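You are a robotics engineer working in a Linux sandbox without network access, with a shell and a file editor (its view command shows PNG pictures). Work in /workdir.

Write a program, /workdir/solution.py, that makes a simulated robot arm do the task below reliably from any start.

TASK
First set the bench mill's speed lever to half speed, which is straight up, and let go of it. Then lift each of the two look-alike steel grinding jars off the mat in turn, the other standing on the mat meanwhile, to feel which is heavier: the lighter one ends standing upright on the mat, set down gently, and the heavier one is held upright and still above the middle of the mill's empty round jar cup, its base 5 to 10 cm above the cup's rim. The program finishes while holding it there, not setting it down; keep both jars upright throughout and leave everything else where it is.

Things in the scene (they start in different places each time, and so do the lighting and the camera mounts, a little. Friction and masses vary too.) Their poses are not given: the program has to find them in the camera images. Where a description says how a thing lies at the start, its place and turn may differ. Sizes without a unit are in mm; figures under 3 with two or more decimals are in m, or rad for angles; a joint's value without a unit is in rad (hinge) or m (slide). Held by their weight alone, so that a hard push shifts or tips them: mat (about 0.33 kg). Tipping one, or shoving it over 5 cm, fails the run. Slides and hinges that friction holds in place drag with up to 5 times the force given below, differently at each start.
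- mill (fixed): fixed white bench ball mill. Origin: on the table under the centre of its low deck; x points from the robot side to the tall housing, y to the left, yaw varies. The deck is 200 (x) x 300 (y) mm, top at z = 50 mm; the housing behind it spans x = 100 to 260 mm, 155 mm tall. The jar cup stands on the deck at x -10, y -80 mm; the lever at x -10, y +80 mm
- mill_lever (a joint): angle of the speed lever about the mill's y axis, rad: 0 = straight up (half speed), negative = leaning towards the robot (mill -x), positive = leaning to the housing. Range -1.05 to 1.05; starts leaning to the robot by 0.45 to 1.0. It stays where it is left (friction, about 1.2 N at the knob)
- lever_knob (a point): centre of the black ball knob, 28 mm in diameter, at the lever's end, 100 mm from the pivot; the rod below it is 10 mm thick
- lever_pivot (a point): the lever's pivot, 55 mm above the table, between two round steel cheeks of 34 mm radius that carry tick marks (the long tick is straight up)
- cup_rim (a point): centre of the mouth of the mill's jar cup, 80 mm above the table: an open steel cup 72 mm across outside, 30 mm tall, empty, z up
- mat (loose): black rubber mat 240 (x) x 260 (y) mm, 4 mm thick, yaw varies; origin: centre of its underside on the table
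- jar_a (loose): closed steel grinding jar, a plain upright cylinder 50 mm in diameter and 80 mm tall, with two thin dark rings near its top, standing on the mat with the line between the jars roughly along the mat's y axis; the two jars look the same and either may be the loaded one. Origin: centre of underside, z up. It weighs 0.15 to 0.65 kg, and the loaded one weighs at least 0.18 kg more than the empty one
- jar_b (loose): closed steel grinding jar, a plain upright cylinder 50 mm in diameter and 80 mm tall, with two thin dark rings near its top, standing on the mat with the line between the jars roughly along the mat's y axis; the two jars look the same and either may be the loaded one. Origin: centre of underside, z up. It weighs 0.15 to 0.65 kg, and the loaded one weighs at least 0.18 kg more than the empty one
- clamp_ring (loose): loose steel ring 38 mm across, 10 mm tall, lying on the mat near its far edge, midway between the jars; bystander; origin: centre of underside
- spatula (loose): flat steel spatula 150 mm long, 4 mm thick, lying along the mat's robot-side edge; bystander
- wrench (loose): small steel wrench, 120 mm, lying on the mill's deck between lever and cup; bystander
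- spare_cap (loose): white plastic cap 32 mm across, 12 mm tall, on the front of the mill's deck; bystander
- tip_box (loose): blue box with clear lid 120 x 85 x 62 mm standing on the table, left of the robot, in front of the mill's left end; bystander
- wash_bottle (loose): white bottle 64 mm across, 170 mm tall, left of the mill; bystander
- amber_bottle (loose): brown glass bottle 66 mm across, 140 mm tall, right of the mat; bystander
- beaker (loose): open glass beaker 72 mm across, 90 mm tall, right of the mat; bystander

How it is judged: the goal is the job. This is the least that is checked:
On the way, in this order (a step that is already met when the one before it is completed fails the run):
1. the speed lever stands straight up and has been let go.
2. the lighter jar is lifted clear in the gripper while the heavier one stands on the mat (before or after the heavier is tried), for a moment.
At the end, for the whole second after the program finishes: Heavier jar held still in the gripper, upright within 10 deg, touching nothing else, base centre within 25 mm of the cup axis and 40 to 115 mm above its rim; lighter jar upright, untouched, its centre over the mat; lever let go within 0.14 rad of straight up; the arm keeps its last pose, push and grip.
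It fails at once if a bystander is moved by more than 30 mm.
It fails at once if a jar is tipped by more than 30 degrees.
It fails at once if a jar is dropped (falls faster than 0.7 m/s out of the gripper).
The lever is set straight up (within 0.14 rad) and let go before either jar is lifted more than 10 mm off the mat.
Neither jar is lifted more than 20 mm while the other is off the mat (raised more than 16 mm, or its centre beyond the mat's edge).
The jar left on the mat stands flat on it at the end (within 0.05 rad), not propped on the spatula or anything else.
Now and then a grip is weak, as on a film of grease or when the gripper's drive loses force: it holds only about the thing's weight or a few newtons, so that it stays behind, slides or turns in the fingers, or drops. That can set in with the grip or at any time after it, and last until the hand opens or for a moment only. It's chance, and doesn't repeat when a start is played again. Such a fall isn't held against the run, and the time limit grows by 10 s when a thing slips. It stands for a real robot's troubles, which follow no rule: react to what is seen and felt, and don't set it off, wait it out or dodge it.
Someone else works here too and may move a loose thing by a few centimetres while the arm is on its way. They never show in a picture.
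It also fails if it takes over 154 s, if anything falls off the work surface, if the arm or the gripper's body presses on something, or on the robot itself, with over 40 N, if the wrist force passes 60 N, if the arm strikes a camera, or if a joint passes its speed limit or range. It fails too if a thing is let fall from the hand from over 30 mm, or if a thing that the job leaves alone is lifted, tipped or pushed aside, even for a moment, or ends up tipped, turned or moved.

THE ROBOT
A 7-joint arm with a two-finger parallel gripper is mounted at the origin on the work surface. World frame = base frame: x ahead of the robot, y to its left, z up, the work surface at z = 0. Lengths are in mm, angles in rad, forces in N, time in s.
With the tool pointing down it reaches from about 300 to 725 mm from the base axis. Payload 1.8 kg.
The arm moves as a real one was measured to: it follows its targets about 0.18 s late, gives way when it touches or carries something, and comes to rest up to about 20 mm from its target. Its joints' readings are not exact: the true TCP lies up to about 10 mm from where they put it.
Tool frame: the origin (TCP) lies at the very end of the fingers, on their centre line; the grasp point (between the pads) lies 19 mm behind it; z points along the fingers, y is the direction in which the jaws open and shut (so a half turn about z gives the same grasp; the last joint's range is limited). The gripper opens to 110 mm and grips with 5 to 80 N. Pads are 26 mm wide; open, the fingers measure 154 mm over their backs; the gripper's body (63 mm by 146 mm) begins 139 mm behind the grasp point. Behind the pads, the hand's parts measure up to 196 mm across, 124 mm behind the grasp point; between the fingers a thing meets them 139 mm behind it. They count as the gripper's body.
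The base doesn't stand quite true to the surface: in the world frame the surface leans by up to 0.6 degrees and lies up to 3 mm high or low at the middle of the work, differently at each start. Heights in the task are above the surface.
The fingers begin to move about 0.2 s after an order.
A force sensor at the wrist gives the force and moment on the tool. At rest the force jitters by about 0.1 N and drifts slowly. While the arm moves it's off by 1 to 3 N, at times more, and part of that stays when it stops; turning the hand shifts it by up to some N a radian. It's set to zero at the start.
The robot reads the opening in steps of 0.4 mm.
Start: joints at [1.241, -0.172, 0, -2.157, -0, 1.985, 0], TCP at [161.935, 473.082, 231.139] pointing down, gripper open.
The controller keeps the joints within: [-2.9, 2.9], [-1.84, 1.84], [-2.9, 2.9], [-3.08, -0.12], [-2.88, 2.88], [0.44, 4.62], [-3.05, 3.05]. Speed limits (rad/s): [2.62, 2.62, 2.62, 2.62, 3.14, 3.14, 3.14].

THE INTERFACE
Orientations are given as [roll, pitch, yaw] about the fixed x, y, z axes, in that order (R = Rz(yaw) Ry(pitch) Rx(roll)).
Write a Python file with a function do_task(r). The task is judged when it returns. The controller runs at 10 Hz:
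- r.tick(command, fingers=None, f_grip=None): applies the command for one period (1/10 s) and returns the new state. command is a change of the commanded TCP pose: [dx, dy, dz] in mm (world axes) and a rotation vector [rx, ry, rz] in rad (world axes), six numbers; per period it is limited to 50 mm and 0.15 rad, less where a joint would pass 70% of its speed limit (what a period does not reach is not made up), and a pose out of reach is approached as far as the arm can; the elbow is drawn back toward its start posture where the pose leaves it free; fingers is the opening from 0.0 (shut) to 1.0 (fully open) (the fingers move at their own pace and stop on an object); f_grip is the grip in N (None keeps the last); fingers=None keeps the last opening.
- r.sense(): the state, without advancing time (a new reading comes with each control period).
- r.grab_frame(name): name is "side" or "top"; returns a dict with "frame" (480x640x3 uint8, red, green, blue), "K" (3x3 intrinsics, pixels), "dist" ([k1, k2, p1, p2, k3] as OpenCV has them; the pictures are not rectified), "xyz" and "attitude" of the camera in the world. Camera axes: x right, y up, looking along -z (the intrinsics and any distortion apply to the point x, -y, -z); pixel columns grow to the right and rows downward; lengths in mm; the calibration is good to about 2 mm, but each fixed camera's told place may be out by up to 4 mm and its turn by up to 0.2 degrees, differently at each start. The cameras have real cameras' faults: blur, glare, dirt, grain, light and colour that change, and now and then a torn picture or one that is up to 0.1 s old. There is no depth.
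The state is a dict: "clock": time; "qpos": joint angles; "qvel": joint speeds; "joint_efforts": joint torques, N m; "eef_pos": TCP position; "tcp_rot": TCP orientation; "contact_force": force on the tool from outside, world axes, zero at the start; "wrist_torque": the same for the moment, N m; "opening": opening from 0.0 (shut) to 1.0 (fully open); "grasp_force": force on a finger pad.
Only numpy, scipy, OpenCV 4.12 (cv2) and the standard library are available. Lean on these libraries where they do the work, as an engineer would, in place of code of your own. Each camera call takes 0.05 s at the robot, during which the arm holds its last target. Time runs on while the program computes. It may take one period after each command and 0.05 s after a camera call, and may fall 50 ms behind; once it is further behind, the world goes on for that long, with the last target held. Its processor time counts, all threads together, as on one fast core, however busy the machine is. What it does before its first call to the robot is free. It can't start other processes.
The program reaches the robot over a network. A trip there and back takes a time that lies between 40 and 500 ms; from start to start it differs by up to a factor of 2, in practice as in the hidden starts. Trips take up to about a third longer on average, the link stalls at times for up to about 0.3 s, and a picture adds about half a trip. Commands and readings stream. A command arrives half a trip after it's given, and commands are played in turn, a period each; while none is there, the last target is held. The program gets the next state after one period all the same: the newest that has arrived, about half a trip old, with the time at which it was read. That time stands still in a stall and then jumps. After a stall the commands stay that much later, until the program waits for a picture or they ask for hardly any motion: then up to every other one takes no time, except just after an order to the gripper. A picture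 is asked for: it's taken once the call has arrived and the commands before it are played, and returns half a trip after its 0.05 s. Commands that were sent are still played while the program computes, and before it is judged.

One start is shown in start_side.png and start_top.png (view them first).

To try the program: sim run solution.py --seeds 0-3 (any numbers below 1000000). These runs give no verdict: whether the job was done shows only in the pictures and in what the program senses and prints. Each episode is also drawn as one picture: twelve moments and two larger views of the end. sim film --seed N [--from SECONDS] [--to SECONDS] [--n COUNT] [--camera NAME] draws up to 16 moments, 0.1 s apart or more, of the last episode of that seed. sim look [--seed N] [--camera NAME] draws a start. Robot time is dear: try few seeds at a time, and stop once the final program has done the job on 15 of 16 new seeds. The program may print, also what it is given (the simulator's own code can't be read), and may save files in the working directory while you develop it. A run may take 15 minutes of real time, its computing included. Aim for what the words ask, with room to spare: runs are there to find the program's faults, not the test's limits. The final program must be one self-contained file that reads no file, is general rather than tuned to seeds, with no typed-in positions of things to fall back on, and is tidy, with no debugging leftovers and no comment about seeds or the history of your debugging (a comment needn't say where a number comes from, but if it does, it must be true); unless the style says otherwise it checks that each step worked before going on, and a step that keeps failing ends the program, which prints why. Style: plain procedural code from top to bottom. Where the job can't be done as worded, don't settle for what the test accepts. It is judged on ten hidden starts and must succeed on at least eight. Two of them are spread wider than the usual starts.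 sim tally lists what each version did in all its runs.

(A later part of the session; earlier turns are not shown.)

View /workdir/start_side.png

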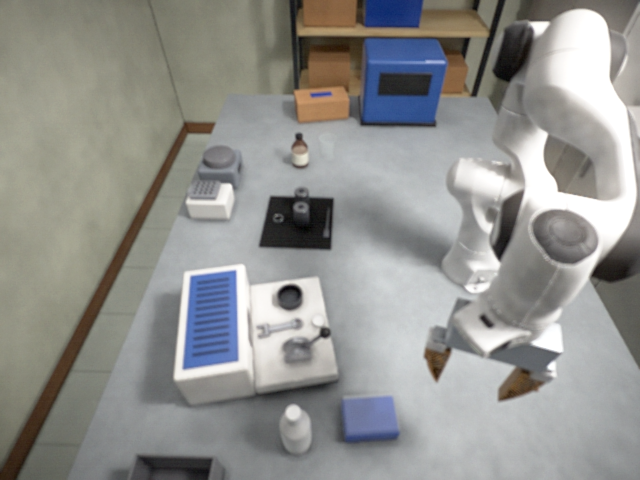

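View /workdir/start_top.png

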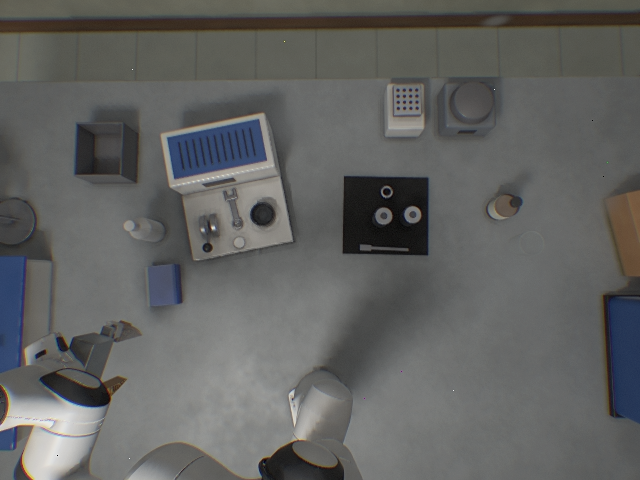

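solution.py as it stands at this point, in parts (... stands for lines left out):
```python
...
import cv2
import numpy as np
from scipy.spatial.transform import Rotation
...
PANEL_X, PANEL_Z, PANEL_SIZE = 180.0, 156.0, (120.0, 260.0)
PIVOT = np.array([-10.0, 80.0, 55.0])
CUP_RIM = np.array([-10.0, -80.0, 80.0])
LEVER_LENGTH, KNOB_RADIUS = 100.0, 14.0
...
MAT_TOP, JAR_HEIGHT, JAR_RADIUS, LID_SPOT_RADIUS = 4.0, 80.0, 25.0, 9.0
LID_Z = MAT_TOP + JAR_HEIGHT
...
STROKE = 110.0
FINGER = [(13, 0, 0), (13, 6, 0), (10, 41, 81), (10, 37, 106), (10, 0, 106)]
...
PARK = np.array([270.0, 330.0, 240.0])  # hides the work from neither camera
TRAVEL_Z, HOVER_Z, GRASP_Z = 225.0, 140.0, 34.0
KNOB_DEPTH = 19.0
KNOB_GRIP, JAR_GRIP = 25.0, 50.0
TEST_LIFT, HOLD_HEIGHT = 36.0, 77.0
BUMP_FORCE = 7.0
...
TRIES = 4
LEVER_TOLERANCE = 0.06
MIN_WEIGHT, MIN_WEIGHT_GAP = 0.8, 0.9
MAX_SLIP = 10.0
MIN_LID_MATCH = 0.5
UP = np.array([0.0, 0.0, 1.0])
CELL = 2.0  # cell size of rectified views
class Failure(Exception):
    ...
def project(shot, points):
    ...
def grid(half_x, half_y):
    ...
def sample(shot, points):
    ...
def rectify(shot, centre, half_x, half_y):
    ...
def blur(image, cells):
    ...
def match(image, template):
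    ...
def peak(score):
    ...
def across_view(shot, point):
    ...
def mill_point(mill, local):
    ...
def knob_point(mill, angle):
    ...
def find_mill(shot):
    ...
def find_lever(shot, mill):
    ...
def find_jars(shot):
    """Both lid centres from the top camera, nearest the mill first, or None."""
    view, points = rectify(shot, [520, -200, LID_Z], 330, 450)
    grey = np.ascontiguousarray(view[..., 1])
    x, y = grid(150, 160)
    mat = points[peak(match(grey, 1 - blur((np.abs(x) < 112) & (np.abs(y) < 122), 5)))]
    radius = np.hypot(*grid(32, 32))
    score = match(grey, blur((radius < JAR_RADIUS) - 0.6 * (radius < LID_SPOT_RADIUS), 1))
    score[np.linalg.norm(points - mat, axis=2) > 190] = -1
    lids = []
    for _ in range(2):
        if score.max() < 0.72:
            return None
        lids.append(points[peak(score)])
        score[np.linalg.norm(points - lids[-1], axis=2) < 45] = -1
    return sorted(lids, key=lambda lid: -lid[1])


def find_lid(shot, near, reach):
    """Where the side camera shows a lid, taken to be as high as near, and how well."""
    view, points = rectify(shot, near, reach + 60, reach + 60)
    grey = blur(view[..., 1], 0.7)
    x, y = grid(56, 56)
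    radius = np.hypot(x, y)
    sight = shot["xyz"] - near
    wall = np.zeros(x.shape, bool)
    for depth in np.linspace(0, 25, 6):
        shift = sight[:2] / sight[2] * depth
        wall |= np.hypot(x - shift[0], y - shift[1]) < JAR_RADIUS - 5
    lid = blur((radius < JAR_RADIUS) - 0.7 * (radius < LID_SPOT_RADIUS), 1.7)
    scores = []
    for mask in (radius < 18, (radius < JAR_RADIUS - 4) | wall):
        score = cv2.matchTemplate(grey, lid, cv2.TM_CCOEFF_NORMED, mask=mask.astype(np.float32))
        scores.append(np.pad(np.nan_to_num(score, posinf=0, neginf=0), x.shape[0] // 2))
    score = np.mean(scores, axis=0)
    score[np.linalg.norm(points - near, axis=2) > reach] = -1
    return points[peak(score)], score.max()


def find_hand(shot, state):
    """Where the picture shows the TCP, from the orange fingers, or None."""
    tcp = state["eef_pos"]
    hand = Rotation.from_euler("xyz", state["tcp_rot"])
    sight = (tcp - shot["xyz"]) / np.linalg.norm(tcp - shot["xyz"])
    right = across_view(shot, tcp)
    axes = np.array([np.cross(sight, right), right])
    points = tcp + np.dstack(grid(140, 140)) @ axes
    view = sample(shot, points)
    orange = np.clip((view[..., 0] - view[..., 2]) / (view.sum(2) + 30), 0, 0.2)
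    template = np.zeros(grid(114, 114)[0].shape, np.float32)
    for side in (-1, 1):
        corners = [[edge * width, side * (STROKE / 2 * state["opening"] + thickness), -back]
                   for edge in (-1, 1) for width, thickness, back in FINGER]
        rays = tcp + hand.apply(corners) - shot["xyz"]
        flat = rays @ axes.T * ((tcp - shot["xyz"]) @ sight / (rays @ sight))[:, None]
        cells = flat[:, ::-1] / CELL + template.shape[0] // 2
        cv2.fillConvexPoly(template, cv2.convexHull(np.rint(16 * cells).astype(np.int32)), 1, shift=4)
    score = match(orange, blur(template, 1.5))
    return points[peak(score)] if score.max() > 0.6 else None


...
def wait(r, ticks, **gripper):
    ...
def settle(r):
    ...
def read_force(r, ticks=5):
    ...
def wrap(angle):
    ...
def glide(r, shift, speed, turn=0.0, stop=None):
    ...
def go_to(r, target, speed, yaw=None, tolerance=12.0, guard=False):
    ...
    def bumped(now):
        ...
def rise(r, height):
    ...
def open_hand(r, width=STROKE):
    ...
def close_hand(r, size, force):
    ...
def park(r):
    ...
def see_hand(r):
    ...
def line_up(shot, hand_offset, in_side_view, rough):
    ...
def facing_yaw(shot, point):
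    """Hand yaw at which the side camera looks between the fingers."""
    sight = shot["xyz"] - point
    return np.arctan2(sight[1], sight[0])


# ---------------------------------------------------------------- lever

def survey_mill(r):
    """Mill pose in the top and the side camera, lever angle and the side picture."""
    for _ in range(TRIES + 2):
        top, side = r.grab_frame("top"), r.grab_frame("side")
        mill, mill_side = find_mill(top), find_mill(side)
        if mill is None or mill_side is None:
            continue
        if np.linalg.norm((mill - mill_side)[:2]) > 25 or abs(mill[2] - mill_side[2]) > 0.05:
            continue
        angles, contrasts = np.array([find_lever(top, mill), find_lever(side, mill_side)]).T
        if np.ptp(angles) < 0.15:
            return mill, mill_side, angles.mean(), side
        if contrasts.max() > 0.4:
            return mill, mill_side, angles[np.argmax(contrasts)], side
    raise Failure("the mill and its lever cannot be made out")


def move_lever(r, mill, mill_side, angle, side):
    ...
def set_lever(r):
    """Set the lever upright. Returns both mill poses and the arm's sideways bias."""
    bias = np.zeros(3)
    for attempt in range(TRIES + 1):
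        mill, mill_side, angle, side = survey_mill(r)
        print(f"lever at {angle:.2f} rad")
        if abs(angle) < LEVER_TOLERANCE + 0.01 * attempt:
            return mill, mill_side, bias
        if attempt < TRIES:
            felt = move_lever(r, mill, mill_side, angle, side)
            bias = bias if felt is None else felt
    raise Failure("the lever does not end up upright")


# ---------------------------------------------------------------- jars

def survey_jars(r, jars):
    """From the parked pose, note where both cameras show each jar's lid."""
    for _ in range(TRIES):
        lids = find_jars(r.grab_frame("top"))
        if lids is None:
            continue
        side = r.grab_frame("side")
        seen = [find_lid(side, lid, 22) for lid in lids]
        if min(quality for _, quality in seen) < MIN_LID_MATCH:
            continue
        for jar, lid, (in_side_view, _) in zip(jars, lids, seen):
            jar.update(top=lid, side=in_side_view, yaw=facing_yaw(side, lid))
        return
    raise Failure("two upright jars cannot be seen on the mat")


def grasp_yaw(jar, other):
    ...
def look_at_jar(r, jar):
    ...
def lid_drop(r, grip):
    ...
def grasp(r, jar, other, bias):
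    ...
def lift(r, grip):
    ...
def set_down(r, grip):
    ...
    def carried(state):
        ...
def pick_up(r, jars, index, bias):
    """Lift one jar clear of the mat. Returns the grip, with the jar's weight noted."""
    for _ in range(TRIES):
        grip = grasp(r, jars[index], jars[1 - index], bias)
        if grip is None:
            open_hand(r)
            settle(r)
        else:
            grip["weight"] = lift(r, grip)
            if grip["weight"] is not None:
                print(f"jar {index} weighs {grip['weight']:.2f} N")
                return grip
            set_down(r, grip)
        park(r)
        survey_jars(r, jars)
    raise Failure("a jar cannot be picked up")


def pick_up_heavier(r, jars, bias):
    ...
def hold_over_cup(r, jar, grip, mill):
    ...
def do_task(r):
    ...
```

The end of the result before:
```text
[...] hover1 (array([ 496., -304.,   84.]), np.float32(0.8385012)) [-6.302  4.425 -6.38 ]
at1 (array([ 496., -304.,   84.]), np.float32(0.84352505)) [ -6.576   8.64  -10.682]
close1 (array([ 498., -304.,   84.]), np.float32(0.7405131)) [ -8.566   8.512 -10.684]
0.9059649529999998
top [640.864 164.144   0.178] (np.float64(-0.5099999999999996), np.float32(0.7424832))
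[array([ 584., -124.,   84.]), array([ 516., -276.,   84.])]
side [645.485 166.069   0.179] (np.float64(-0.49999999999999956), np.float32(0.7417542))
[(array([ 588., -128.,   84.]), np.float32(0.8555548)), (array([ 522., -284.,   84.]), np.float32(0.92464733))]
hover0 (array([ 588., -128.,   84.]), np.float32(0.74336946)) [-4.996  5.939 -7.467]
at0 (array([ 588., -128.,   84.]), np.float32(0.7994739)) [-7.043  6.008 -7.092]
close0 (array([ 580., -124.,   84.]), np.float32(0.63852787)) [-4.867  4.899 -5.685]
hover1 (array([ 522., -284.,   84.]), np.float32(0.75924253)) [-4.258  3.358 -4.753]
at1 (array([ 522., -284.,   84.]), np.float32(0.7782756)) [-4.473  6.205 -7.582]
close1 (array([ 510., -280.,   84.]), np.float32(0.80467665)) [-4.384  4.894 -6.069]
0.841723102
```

```bash
cd /workdir; cat solution.py wrap.txt > dev.py; sim run dev.py --seeds 2-5
```

```text
seed 2: ran (99.6 s, 0.12 s of it while the program computed)
  peaks (forces smoothed over 0.04 s; joint_speed as a share of its limit): {'wrist_N': 6.32, 'joint_speed': 0.38}
  printed:
    1.4 lever at -0.60 rad
    25.6 lever at -0.01 rad
    25.6 [0.28705022 1.67992565 0.        ]
    44.1 jar 1 weighs 5.04 N
    66.3 jar 0 weighs 2.33 N
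    87.4 jar 1 weighs 4.99 N
    96.5 over the cup: weight 4.92 N, drop -5.508470679665089
    96.5 True
    98.0 d/r_1799215835788.pkl
seed 3: ran (105.54 s, 0.12 s of it while the program computed)
  peaks (forces smoothed over 0.04 s; joint_speed as a share of its limit): {'wrist_N': 6.97, 'joint_speed': 0.38}
  printed:
    0.9 lever at -0.76 rad
    24.7 lever at -0.00 rad
    24.7 [-0.07253516  2.17317351  0.        ]
    39.8 jar 1 weighs 5.58 N
    58.3 jar 0 weighs 2.54 N
    72.7 the jar is not where it was (hand round it)
    95.0 jar 1 weighs 5.66 N
    103.0 over the cup: weight 5.54 N, drop 0.31105970793391396
    103.0 True
    104.1 d/r_1799215838372.pkl
seed 4: ran (46.33 s, 0.13 s of it while the program computed)
  peaks (forces smoothed over 0.04 s; joint_speed as a share of its limit): {'wrist_N': 7.22, 'joint_speed': 0.38}
  printed:
    1.2 lever at -0.75 rad
    29.0 lever at 0.01 rad
    29.0 [-0.0240181  -0.14259884 -0.        ]
    43.5 giving up: the fingers cannot be seen
    44.8 d/r_1799215756218.pkl
seed 5: ran (104.93 s, 0.13 s of it while the program computed)
  peaks (forces smoothed over 0.04 s; joint_speed as a share of its limit): {'wrist_N': 6.67, 'joint_speed': 0.37}
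  printed:
    1.4 lever at -0.54 rad
    25.5 lever at 0.01 rad
    25.5 [0.23560232 2.54781179 0.        ]
    44.7 jar 1 weighs 5.41 N
    67.8 jar 0 weighs 2.33 N
    90.7 jar 1 weighs 5.49 N
    101.6 over the cup: weight 5.43 N, drop -8.377403267927548
    101.6 True
    103.4 d/r_1799215846349.pkl
seed 2 drawn, picture: /workdir/pics/film_8_2.png
seed 3 drawn, picture: /workdir/pics/film_8_3.png
seed 4 drawn, picture: /workdir/pics/film_8_4.png
seed 5 drawn, picture: /workdir/pics/film_8_5.png
4 run
```

```bash
cd /workdir; cat > show.py <<'E'
from solution import *
import pickle,sys
np.set_printoptions(precision=1,suppress=True,linewidth=200)
def show(fn):
    L,F,P=pickle.load(open(fn,'rb'));o=[]
    for i,(t,n,f,s) in enumerate(F):
        if n!='side' or any('survey_mill'==x for x in t):continue
        ps=[p for p in P if p[1]==i]
        c=project(f,s['eef_pos'] if t[-1]!='survey_jars' else ps[0][2][0]).round().astype(int)
        im=cv2.resize(cv2.getRectSubPix(f['frame'],(80,80),(float(c[0]),c[1]-5.)),None,fx=3.4,fy=3.4,interpolation=cv2.INTER_CUBIC);txt=''
        for n,_,a,v in ps:
            if n=='find_lid':pt=v[0];txt+=' %.2f'%v[1];col=(0,255,0)
            elif n=='find_hand' and v is not None:pt=v;col=(255,0,255);txt+=str((v-s['eef_pos']).round().astype(int))
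            else:continue
            cv2.circle(im,tuple(((project(f,pt)-c+[40,45])*3.4-.5).round().astype(int)),2,col,-1)
        cv2.putText(im,'%.0f %s'%(s['clock'],t[-2:][0]),(2,12),0,.45,(255,255,0));cv2.putText(im,txt,(2,266),0,.45,(255,255,0));o.append(im)
    while len(o)%7:o.append(0*o[0])
    return np.vstack([np.hstack(o[i:i+7]) for i in range(0,len(o),7)])
cv2.imwrite('m.png',np.vstack([show(f) for f in sys.argv[1:]])[...,::-1])
E
python3 show.py d/r_1799215756218.pkl d/r_1799215838372.pkl d/r_1799215846349.pkl
```

View /workdir/m.png

View /workdir/pics/film_8_3.png

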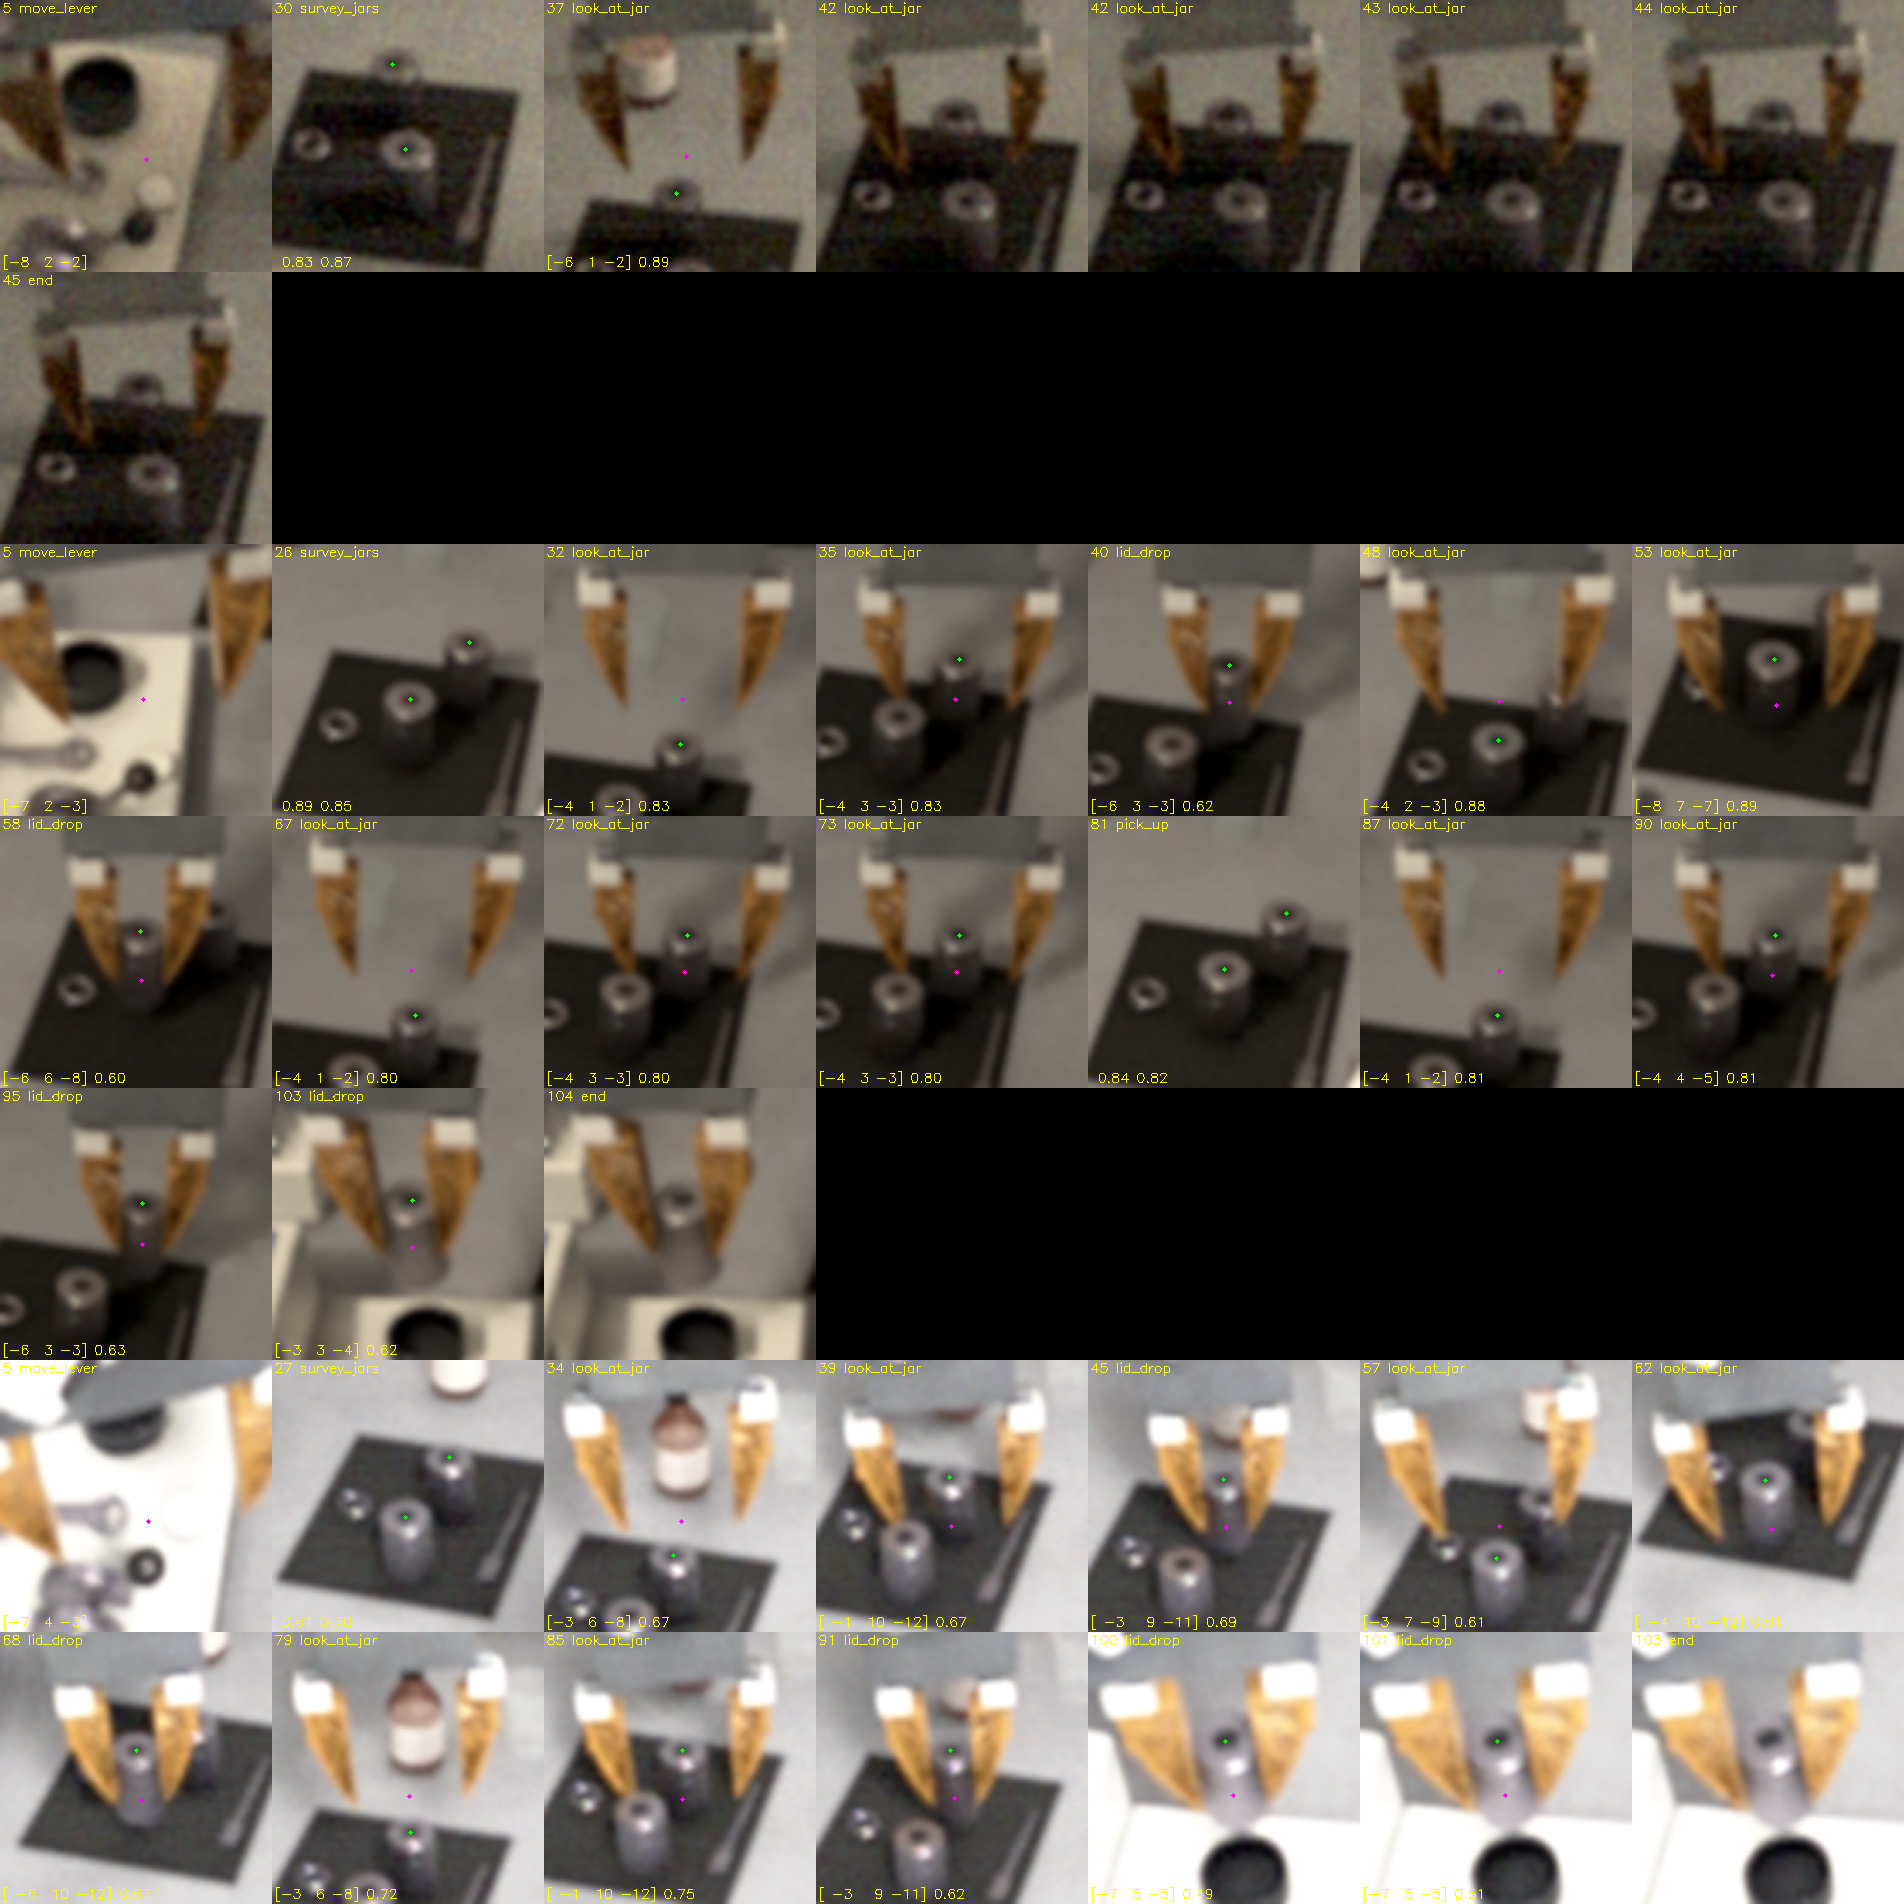

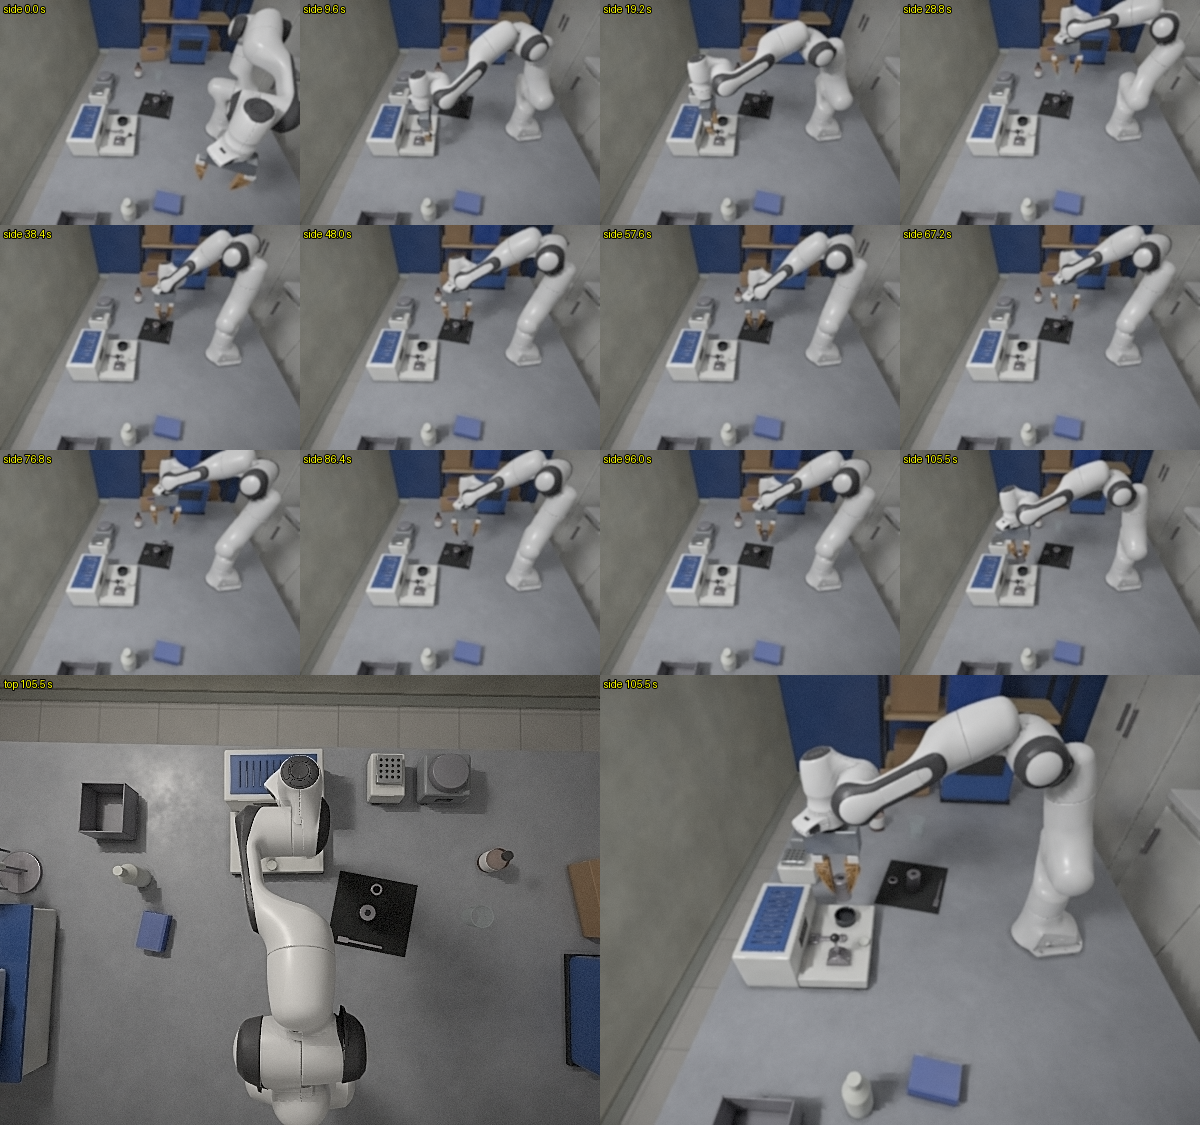

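```bash
cd /workdir; cat > t2.py <<'E'
from solution import *
import pickle,glob,itertools
np.set_printoptions(precision=2,suppress=True,linewidth=220)
D=[]
for k,fn in enumerate(sorted(glob.glob('d/r_*'))):
    L,F,P=pickle.load(open(fn,'rb'))
    for n,i,a,v in P:
        if n=='find_lid' and v[1]>.45:D.append((k,F[i][0][-1] if F[i][0][-1]!='see_hand' else F[i][0][-2],F[i][2],v[0]))
def sc(shot,near,ch,op,r1,r2,dark,bl,wl,clip,reach=50):
    view, points = rectify(shot, near, reach + 60, reach + 60)
    grey = blur(np.log(np.maximum(view@np.array(ch,'f4'),0)+10), 0.8)
    if op: grey=cv2.morphologyEx(grey,cv2.MORPH_OPEN,cv2.getStructuringElement(cv2.MORPH_ELLIPSE,(op,op)))
    x, y = grid(56, 56);radius = np.hypot(x, y);sight = shot["xyz"] - near
    wall = np.zeros(x.shape, bool)
    for depth in np.linspace(0, wl, 6):
        shift = sight[:2] / sight[2] * depth
        wall |= np.hypot(x - shift[0], y - shift[1]) < r2
    t=(radius < JAR_RADIUS) - dark * (radius < LID_SPOT_RADIUS)
    if clip: t=t+clip*(radius<25)*(x*sight[0]+y*sight[1])/np.hypot(*sight[:2])/25
    lid = blur(t, bl)
    S=[]
    for mask in (radius < r1, wall):
        s = cv2.matchTemplate(grey, lid, cv2.TM_CCOEFF_NORMED, mask=mask.astype(np.float32))
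        S.append(np.pad(np.nan_to_num(s, posinf=0, neginf=0), x.shape[0] // 2))
    d=np.linalg.norm(points-near,axis=2);s=np.mean(S,0)
    return s[d<7].max(),s[(d>13)&(d<reach)].max()
def ev(p):
    v=np.array([sc(f,pt,*p) for k,t,f,pt in D]);m=v[:,0]-v[:,1]
    return np.percentile(v[:,0],[0,10,50]),np.percentile(v[:,1],[50,90,100]),np.percentile(m,[0,10,50])
if __name__=='__main__':
  print(len(D));b=[(0,1,0),0,18,20,.7,1.7,25,0];print(ev(b))
  for i,vals in enumerate([[(0,0,1),(.33,.33,.33),(0,.5,.5)],[3,5,7],[14,16,21],[15,17,23],[.5,1,1.3],[1.2,2.2],[15,35],[.25,.5,.8]]):
    for v in vals:
        p=list(b);p[i]=v;print(i,v,*ev(p))
E
python3 t2.py
cat > t3.py <<'E'
import solution as S,inspect,pickle,glob,numpy as np
np.set_printoptions(precision=2,suppress=True,linewidth=220)
src=inspect.getsource(S.find_hand).replace("points[peak(score)] if score.max() > 0.6 else None","score.max()")
old="orange = np.clip((view[..., 0] - view[..., 2]) / (view.sum(2) + 30), 0, 0.2)"
D=[]
for k,fn in enumerate(sorted(glob.glob('d/r_*'))):
    L,F,P=pickle.load(open(fn,'rb'));D.append([(F[i][2],a[0]) for n,i,a,v in P if n=='find_hand'])
for new in [old,
 "view=blur(view,1.2);orange=np.clip((view[...,0]-view[...,2])/(view.sum(2)+30),0,.3)",
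 "view=blur(view,1.2);view=view/np.median(view,axis=(0,1));orange=np.clip((view[...,0]-view[...,2])/(view.sum(2)+.5),0,.2)",
 "view=blur(view,1.2);view=view/np.median(view,axis=(0,1));orange=np.clip((view[...,0]-view[...,2])/(view.sum(2)+1.5),0.02,.12)",
 "view=blur(view,1.2);view=view/view.mean(axis=(0,1));orange=np.clip((view[...,0]-view[...,2])/(view.sum(2)+1),0.0,.15)"]:
    exec(src.replace(old,new),S.__dict__);print([np.percentile([S.find_hand(*x) for x in d],[0,50]) for d in D])
E
python3 t3.py
```

```bash
cd /workdir; cat > tl.py <<'E'
import pickle,sys,itertools,numpy as np
np.set_printoptions(precision=1,suppress=True,linewidth=220)
L,F,P=pickle.load(open(sys.argv[1],'rb'))
for t,g in itertools.groupby(L,lambda s:'/'.join(x for x in s['tag'][1:] if x!='wait')):
    g=list(g);print('%6.1f %3d %-48s'%(g[-1]['clock'],len(g),t),sum(s['c'] for s in g)[:3],g[-1]['eef_pos'],g[-1]['contact_force'],'%.1f %.0f'%(g[-1]['opening']*110,g[-1]['grasp_force']),g[-1]['tcp_rot'].round(2).tolist())
E
python3 tl.py d/r_1799215846349.pkl
```

```text
45
(array([0.52, 0.64, 0.8 ]), array([0.56, 0.64, 0.74]), array([-0.04,  0.04,  0.22]))
0 (0, 0, 1) [0.53 0.63 0.8 ] [0.53 0.64 0.78] [0.02 0.06 0.23]
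0 (0.33, 0.33, 0.33) [0.53 0.64 0.8 ] [0.56 0.63 0.7 ] [-0.03  0.03  0.23]
0 (0, 0.5, 0.5) [0.53 0.64 0.8 ] [0.55 0.64 0.69] [0.01 0.07 0.24]
1 3 [0.52 0.64 0.81] [0.56 0.64 0.74] [-0.05  0.04  0.22]
1 5 [0.52 0.61 0.81] [0.55 0.63 0.72] [-0.03  0.04  0.23]
1 7 [0.51 0.55 0.8 ] [0.55 0.63 0.7 ] [-0.04  0.03  0.24]
2 14 [0.53 0.65 0.82] [0.62 0.71 0.76] [-0.15  0.02  0.19]
2 16 [0.53 0.65 0.81] [0.6  0.68 0.76] [-0.09  0.02  0.19]
2 21 [0.5  0.61 0.78] [0.51 0.6  0.68] [-0.02  0.05  0.24]
3 15 [0.52 0.56 0.73] [0.56 0.65 0.74] [-0.07 -0.01  0.16]
3 17 [0.51 0.59 0.77] [0.56 0.65 0.74] [-0.06 -0.01  0.19]
3 23 [0.54 0.68 0.82] [0.56 0.64 0.72] [-0.04  0.08  0.25]
4 0.5 [0.47 0.61 0.79] [0.56 0.65 0.74] [-0.11  0.    0.2 ]
4 1 [0.6  0.69 0.83] [0.56 0.63 0.72] [0.04 0.08 0.25]
4 1.3 [0.66 0.72 0.85] [0.56 0.61 0.69] [0.08 0.12 0.28]
5 1.2 [0.54 0.65 0.8 ] [0.56 0.63 0.73] [-0.02  0.05  0.22]
5 2.2 [0.5  0.63 0.8 ] [0.56 0.65 0.74] [-0.08  0.01  0.21]
6 15 [0.52 0.56 0.71] [0.55 0.61 0.71] [-0.09  0.03  0.16]
6 35 [0.5  0.68 0.84] [0.57 0.65 0.74] [-0.09  0.04  0.23]
7 0.25 [0.57 0.71 0.87] [0.49 0.6  0.65] [0.11 0.16 0.35]
7 0.5 [0.62 0.75 0.87] [0.51 0.63 0.73] [0.09 0.16 0.32]
7 0.8 [0.65 0.78 0.84] [0.55 0.66 0.76] [0.05 0.13 0.26]
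[array([0.51, 0.56]), array([0.89, 0.94]), array([0.79, 0.84]), array([0.87, 0.9 ])]
[array([0.68, 0.72]), array([0.89, 0.94]), array([0.88, 0.9 ]), array([0.87, 0.91])]
[array([0.62, 0.69]), array([0.9 , 0.94]), array([0.86, 0.9 ]), array([0.88, 0.93])]
[array([0.7 , 0.75]), array([0.89, 0.94]), array([0.92, 0.94]), array([0.86, 0.93])]
[array([0.65, 0.71]), array([0.91, 0.95]), array([0.88, 0.91]), array([0.89, 0.93])]
```

```text
   3.1  16 move_lever/go_to/glide                           [355.3 -68.5  -4.9] [364.6 424.5 226.6] [ 0.1 -0.9  0.1] 110.0 0 [3.13, -0.01, 1.58]
   4.4  13 move_lever/go_to/settle                          [0. 0. 0.] [516.4 405.7 220. ] [-0.  -0.3  0.2] 110.0 0 [3.13, -0.0, 1.83]
   5.3   1 move_lever                                       [0. 0. 0.] [514.9 408.3 219.6] [-0.1 -0.4 -0.2] 110.0 0 [3.14, -0.01, 1.83]
   7.7  24 move_lever/go_to/glide                           [ 9.1 -1.7 -9.6] [522.5 400.5 214.2] [ 0.6  0.2 -0.3] 79.9 0 [-3.14, -0.0, 0.36]
   8.5   8 move_lever/go_to/settle                          [0. 0. 0.] [524.3 399.6 212.3] [ 0.5 -0.1 -0. ] 79.9 0 [3.14, -0.0, -0.06]
   9.6  11 move_lever/go_to/glide                           [ -0.3   7.  -90.5] [522.1 404.2 193.3] [ 0.6 -0.2  1. ] 79.9 0 [3.14, 0.01, -0.07]
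  10.6  10 move_lever/go_to/settle                          [0. 0. 0.] [523.2 409.6 122.8] [ 0.5 -0.2  0. ] 79.9 0 [3.13, 0.02, -0.07]
  11.4   8 move_lever/close_hand                            [0. 0. 0.] [523.2 409.6 122.5] [ 0.2 -0.5  0.2] 65.9 0 [3.13, 0.02, -0.07]
  12.2   8 move_lever/close_hand/settle                     [0. 0. 0.] [524.2 406.6 121.6] [-1.8 -3.1  2.8] 23.8 25 [3.13, 0.02, -0.07]
  13.4  12 move_lever                                       [51.2 -4.7 14.2] [532.9 405.7 126.6] [-2.8 -0.6 -0.9] 23.8 25 [3.14, 0.01, -0.08]
  14.5  11 move_lever/settle                                [0. 0. 0.] [565.  402.4 136.5] [-3.4 -2.   1.6] 23.8 25 [3.14, 0.01, -0.1]
  14.9   4 move_lever                                       [10.3 -1.   0.5] [565.  402.5 136.5] [-3.3 -2.   1.5] 23.8 25 [3.14, 0.01, -0.1]
  16.0  11 move_lever/settle                                [0. 0. 0.] [575.6 401.4 137.3] [-3.2 -2.3  1.7] 23.8 25 [3.14, 0.01, -0.1]
  17.0  10 move_lever/open_hand                             [0. 0. 0.] [580.1 402.1 137.8] [ 0.9 -0.   0.3] 77.8 0 [3.14, 0.01, -0.1]
  17.8   8 move_lever/settle                                [0. 0. 0.] [581.8 402.8 137.2] [ 0.4 -0.3 -0. ] 79.9 0 [3.14, 0.0, -0.1]
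  18.6   8 move_lever/park/rise/glide                       [ 0.   0.  95.8] [583.  403.6 138.7] [ 0.3 -0.4 -0.5] 79.9 0 [-3.14, 0.0, -0.1]
  19.7  11 move_lever/park/rise/settle                      [0. 0. 0.] [589.6 408.5 232.6] [ 0.5 -0.3  0.3] 79.9 0 [-3.13, -0.01, -0.1]
  21.8  21 move_lever/park/go_to/glide                      [-319.6  -78.5    7.4] [363.8 353.2 241.9] [1.6 0.5 0.4] 79.9 0 [-3.14, 0.03, 1.1]
  22.9  11 move_lever/park/go_to/settle                     [0. 0. 0.] [268.1 322.4 242.7] [-0.  -0.1  0.1] 79.9 0 [-3.13, 0.03, 1.57]
  23.8   9 move_lever/open_hand                             [0. 0. 0.] [266.3 323.9 242.9] [ 0.2 -0.1 -0.2] 107.6 0 [-3.13, 0.02, 1.57]
  29.6  24 pick_up/grasp/glide                              [ 272.8 -634.8    0. ] [ 461.9 -163.7  244.2] [ 0.7 -1.4  0.8] 110.0 0 [3.14, -0.03, 1.57]
  31.8  22 pick_up/grasp/settle                             [0. 0. 0.] [ 544.4 -309.2  233. ] [-0.2 -0.4  0. ] 110.0 0 [3.14, -0.01, 1.59]
  32.4   6 pick_up/grasp/go_to/glide                        [ -6.2  -1.  -93. ] [ 544.6 -309.3  232.9] [-0.3 -0.4  0.1] 110.0 0 [3.14, -0.01, 1.6]
  33.6  12 pick_up/grasp/go_to/settle                       [0. 0. 0.] [ 531.5 -305.9  142.6] [-0.  -0.3  0.1] 110.0 0 [-3.12, -0.02, 1.66]
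  36.0  15 pick_up/grasp/go_to/glide                        [  10.7   -3.7 -108.5] [ 536.  -307.6   92.5] [ 0.  -0.7  0.5] 110.0 0 [-3.13, -0.02, 1.66]
  37.0  10 pick_up/grasp/go_to/settle                       [0. 0. 0.] [ 540.6 -309.5   39.1] [-0.2 -0.3  0.1] 110.0 0 [-3.12, -0.02, 1.67]
  37.2   2 pick_up/grasp/go_to/glide                        [ 1.6 -0.3 -5.1] [ 540.6 -309.5   39. ] [ 0.  -0.5 -0. ] 110.0 0 [-3.12, -0.02, 1.67]
  38.3  11 pick_up/grasp/go_to/settle                       [0. 0. 0.] [ 541.3 -309.4   35.5] [-0.  -0.2  0.1] 110.0 0 [-3.12, -0.02, 1.67]
  39.5   4 pick_up/grasp/read_force                         [0. 0. 0.] [ 541.3 -309.5   35.5] [-0.2 -0.2  0.2] 110.0 0 [-3.13, -0.02, 1.68]
  40.3   8 pick_up/grasp/close_hand                         [0. 0. 0.] [ 541.3 -309.5   35.4] [-0.1 -0.2  0.1] 96.0 0 [-3.13, -0.02, 1.68]
  41.1   8 pick_up/grasp/close_hand/settle                  [0. 0. 0.] [ 544.  -309.1   35.6] [-0.6  0.4  2.4] 47.0 50 [-3.13, -0.02, 1.68]
  42.2  11 pick_up/lift/glide                               [ 0.  0. 50.] [ 544.1 -309.2   35.9] [-0.  -0.3 -4.9] 47.0 50 [-3.13, -0.02, 1.68]
  43.2  10 pick_up/lift/settle                              [0. 0. 0.] [ 546.4 -311.7   67.6] [-0.2 -0.2 -5.2] 47.0 50 [-3.14, -0.01, 1.68]
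  43.8   6 pick_up/lift/read_force                          [0. 0. 0.] [ 546.4 -311.6   67.6] [-0.1 -0.1 -5.3] 47.0 50 [-3.14, -0.01, 1.68]
  46.0  13 set_down/glide                                   [ -2.4   2.6 -32. ] [ 543.9 -309.9   63.1] [-0.2 -0.  -4.6] 47.0 50 [-3.13, -0.02, 1.68]
  46.9   9 set_down/settle                                  [0. 0. 0.] [ 537.1 -305.6   43.5] [-0.2 -0.2 -5.1] 47.0 50 [-3.12, -0.03, 1.68]
  47.4   5 set_down/glide                                   [ 6.9 -3.4 -7.9] [ 537.1 -305.7   43.5] [-0.1 -0.2 -5. ] 47.0 50 [-3.12, -0.03, 1.68]
  48.4  10 set_down/settle                                  [0. 0. 0.] [ 538.9 -306.3   36.2] [-0.6 -0.2 -3.7] 47.0 50 [-3.12, -0.03, 1.68]
  48.7   3 set_down/glide                                   [ 5.  -2.8 -4. ] [ 538.9 -306.3   36.2] [-0.5  0.1 -3.6] 47.0 50 [-3.12, -0.03, 1.68]
  49.7  10 set_down/settle                                  [0. 0. 0.] [ 541.5 -307.8   36.1] [-2.2  0.9 -1.1] 47.0 50 [-3.12, -0.03, 1.68]
  49.8   2 set_down/glide                                   [ 2.5 -1.3 -4. ] [ 541.5 -307.8   36.1] [-2.5  0.9 -1.1] 47.0 50 [-3.12, -0.03, 1.68]
  50.7   8 set_down/settle                                  [0. 0. 0.] [ 541.6 -307.9   36.1] [-4.4  2.   2.2] 47.0 50 [-3.12, -0.03, 1.68]
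  51.6  10 set_down/open_hand                               [0. 0. 0.] [ 547.5 -311.3   37.4] [ 0.3 -0.3  0.7] 107.6 0 [-3.13, -0.02, 1.68]
  52.6   9 set_down/rise/glide                              [  0.    0.  110.6] [ 554.9 -315.5   42.1] [-0.5 -0.9 -1.3] 110.0 0 [-3.14, -0.01, 1.68]
  53.6  11 set_down/rise/settle                             [0. 0. 0.] [ 561.6 -318.2  144.5] [-0.1 -0.3  0.1] 110.0 0 [3.13, -0.01, 1.69]
  54.4   7 pick_up/grasp/go_to/glide                        [ 14.6 102.   -4.5] [ 561.7 -317.8  144.5] [-0.3 -0.6  0.4] 110.0 0 [3.13, -0.01, 1.69]
  55.7  13 pick_up/grasp/go_to/settle                       [0. 0. 0.] [ 574.8 -213.2  139.2] [-0.3 -0.2  0.1] 110.0 0 [-3.13, -0.03, 1.73]
  58.1  15 pick_up/grasp/go_to/glide                        [   6.4   -0.6 -105.2] [ 572.1 -213.6   88.5] [ 0.1 -0.3  0.2] 110.0 0 [-3.13, -0.02, 1.73]
  59.0   9 pick_up/grasp/go_to/settle                       [0. 0. 0.] [ 575.  -213.9   37.2] [-0.4 -0.4  0.3] 110.0 0 [-3.13, -0.03, 1.73]
  59.1   2 pick_up/grasp/go_to/glide                        [ 5.6 -1.6 -3.2] [ 575.  -214.    37.2] [-0.2 -0.3  0.4] 110.0 0 [-3.13, -0.03, 1.73]
  60.2  11 pick_up/grasp/go_to/settle                       [0. 0. 0.] [ 575.5 -214.2   34.7] [-0.4 -0.3  0.4] 110.0 0 [-3.13, -0.02, 1.73]
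  60.5   2 pick_up/grasp/go_to/glide                        [ 5.1 -1.3 -0.7] [ 575.5 -214.3   34.7] [-0.1 -0.4  0.1] 110.0 0 [-3.13, -0.02, 1.73]
  61.6  11 pick_up/grasp/go_to/settle                       [0. 0. 0.] [ 579.9 -215.6   33.7] [-0.4 -0.2  0.1] 110.0 0 [-3.13, -0.02, 1.73]
  62.8   4 pick_up/grasp/read_force                         [0. 0. 0.] [ 580.  -215.8   33.8] [-0.5 -0.3  0.1] 110.0 0 [-3.13, -0.02, 1.73]
  63.6   8 pick_up/grasp/close_hand                         [0. 0. 0.] [ 580.  -215.8   33.8] [-0.4 -0.3  0.1] 96.0 0 [-3.13, -0.02, 1.73]
  64.4   8 pick_up/grasp/close_hand/settle                  [0. 0. 0.] [ 581.5 -215.8   34.2] [-0.6 -0.   0.8] 47.3 50 [-3.13, -0.02, 1.73]
  65.5  11 pick_up/lift/glide                               [ 0.  0. 50.] [ 584.6 -217.5   36.9] [-0.3 -0.3 -2.2] 47.3 50 [-3.13, -0.02, 1.73]
  66.4   9 pick_up/lift/settle                              [0. 0. 0.] [ 591.4 -220.3   72.5] [-0.3 -0.4 -2.3] 47.3 50 [3.14, -0.01, 1.73]
  67.0   6 pick_up/lift/read_force                          [0. 0. 0.] [ 591.3 -220.3   72.4] [-0.3 -0.2 -2.1] 47.3 50 [3.14, -0.01, 1.73]
  69.3  15 set_down/glide                                   [ -9.9   4.5 -38.2] [ 580.7 -216.    61. ] [ 0.2 -1.  -2.1] 47.3 50 [-3.13, -0.02, 1.73]
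  70.2   9 set_down/settle                                  [0. 0. 0.] [ 574.3 -213.3   42.4] [-0.2 -0.3 -1.9] 47.3 50 [-3.12, -0.02, 1.73]
  70.8   5 set_down/glide                                   [ 7.2 -2.5 -8.1] [ 574.3 -213.3   42.4] [-0.3 -0.1 -1.9] 47.3 50 [-3.12, -0.02, 1.73]
  71.7  10 set_down/settle                                  [0. 0. 0.] [ 576.1 -213.8   34.5] [-0.3 -0.2 -0.9] 47.3 50 [-3.12, -0.02, 1.73]
  72.0   3 set_down/glide                                   [ 5.3 -2.  -4. ] [ 576.1 -213.8   34.5] [-0.4 -0.1 -0.9] 47.3 50 [-3.12, -0.02, 1.73]
  73.1  11 set_down/settle                                  [0. 0. 0.] [ 579.  -215.    34.4] [-2.4  0.3  1.6] 47.3 50 [-3.12, -0.02, 1.73]
  74.2  10 set_down/open_hand                               [0. 0. 0.] [ 581.4 -215.8   33.9] [ 0.  -0.2  0.1] 108.3 0 [-3.13, -0.02, 1.73]
  75.0   9 set_down/rise/glide                              [  0.    0.  114.1] [ 588.5 -218.4   39. ] [-0.3 -0.3 -0.5] 110.0 0 [-3.14, -0.01, 1.73]
  76.1  11 set_down/rise/settle                             [0. 0. 0.] [ 595.  -221.2  144.9] [-0.4 -0.3 -0.1] 110.0 0 [3.13, -0.0, 1.73]
  76.8   7 pick_up/grasp/go_to/glide                        [-56.8 -89.   -4.9] [ 594.9 -221.6  144.9] [-0.1  0.2 -0. ] 110.0 0 [3.13, -0.0, 1.73]
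  78.1  13 pick_up/grasp/go_to/settle                       [0. 0. 0.] [ 538.7 -316.1  137.5] [-0.1 -0.  -0. ] 110.0 0 [-3.13, 0.0, 1.66]
  80.5  15 pick_up/grasp/go_to/glide                        [   0.9    4.6 -103.4] [ 531.1 -306.7   93.6] [-0.7 -0.3  0.9] 110.0 0 [-3.12, -0.01, 1.67]
  81.4   9 pick_up/grasp/go_to/settle                       [0. 0. 0.] [ 531.3 -304.5   39. ] [-0.2 -0.   0.2] 110.0 0 [-3.11, -0.01, 1.67]
  81.6   2 pick_up/grasp/go_to/glide                        [ 9.2 -5.5 -5. ] [ 531.3 -304.4   39. ] [-0.3  0.1  0.1] 110.0 0 [-3.12, -0.01, 1.67]
  82.9  13 pick_up/grasp/go_to/settle                       [0. 0. 0.] [ 535.1 -306.2   34.2] [-0.3 -0.2 -0. ] 110.0 0 [-3.12, -0.01, 1.67]
  83.1   2 pick_up/grasp/go_to/glide                        [ 5.4 -3.7 -0.2] [ 535.1 -306.2   34.2] [-0.3 -0.3  0.4] 110.0 0 [-3.12, -0.01, 1.67]
  84.3  12 pick_up/grasp/go_to/settle                       [0. 0. 0.] [ 542.2 -310.6   33.6] [-0.4 -0.2 -0.1] 110.0 0 [-3.12, -0.01, 1.67]
  85.5   4 pick_up/grasp/read_force                         [0. 0. 0.] [ 542.3 -310.5   33.6] [-0.4 -0.1  0.3] 110.0 0 [-3.12, -0.01, 1.67]
  86.3   8 pick_up/grasp/close_hand                         [0. 0. 0.] [ 542.3 -310.5   33.6] [-0.3 -0.2  0.1] 100.9 0 [-3.12, -0.01, 1.67]
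  87.1   8 pick_up/grasp/close_hand/settle                  [0. 0. 0.] [ 542.4 -310.7   33.8] [-2.8  1.3  3.2] 47.3 50 [-3.13, -0.01, 1.67]
  88.2  11 pick_up/lift/glide                               [ 0.  0. 50.] [ 543.5 -311.    34.6] [-0.8 -0.3 -6. ] 47.3 50 [-3.13, -0.01, 1.67]
  89.2  10 pick_up/lift/settle                              [0. 0. 0.] [ 550.2 -314.2   66.3] [-0.  -0.1 -5.3] 47.3 50 [-3.13, -0.0, 1.67]
  89.8   6 pick_up/lift/read_force                          [0. 0. 0.] [ 550.1 -314.2   66.3] [-0.1 -0.2 -5.3] 47.3 50 [-3.13, -0.0, 1.67]
  91.7  10 rise/glide                                       [  0.    0.  128.5] [ 549.9 -313.9   85.8] [-0.  -0.2 -6.3] 47.3 50 [-3.13, -0.01, 1.67]
  92.9  12 rise/settle                                      [0. 0. 0.] [ 551.3 -314.2  197. ] [-0.3 -0.5 -5.4] 47.3 50 [-3.13, -0.01, 1.67]
  96.7  38 go_to/glide                                      [  6.8 556.1 -10.2] [541.7 187.2 192.8] [-0.1  0.3 -5.5] 47.3 50 [-3.11, -0.01, 1.69]
  98.0  13 go_to/settle                                     [0. 0. 0.] [550.3 240.2 189.6] [-0.4 -0.  -5.2] 47.3 50 [-3.12, -0.01, 1.69]
  98.2   2 go_to/glide                                      [ 7.8  1.7 -2.8] [550.5 239.9 189.5] [-0.4 -0.1 -5.1] 47.3 50 [-3.12, -0.01, 1.69]
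  99.4  12 go_to/settle                                     [0. 0. 0.] [559.5 240.  186.4] [-0.2 -0.1 -5.2] 47.3 50 [-3.13, 0.0, 1.68]
 101.6   5 read_force                                       [0. 0. 0.] [560.2 239.1 186.5] [-0.1 -0.  -5.3] 47.3 50 [-3.13, 0.01, 1.68]
```

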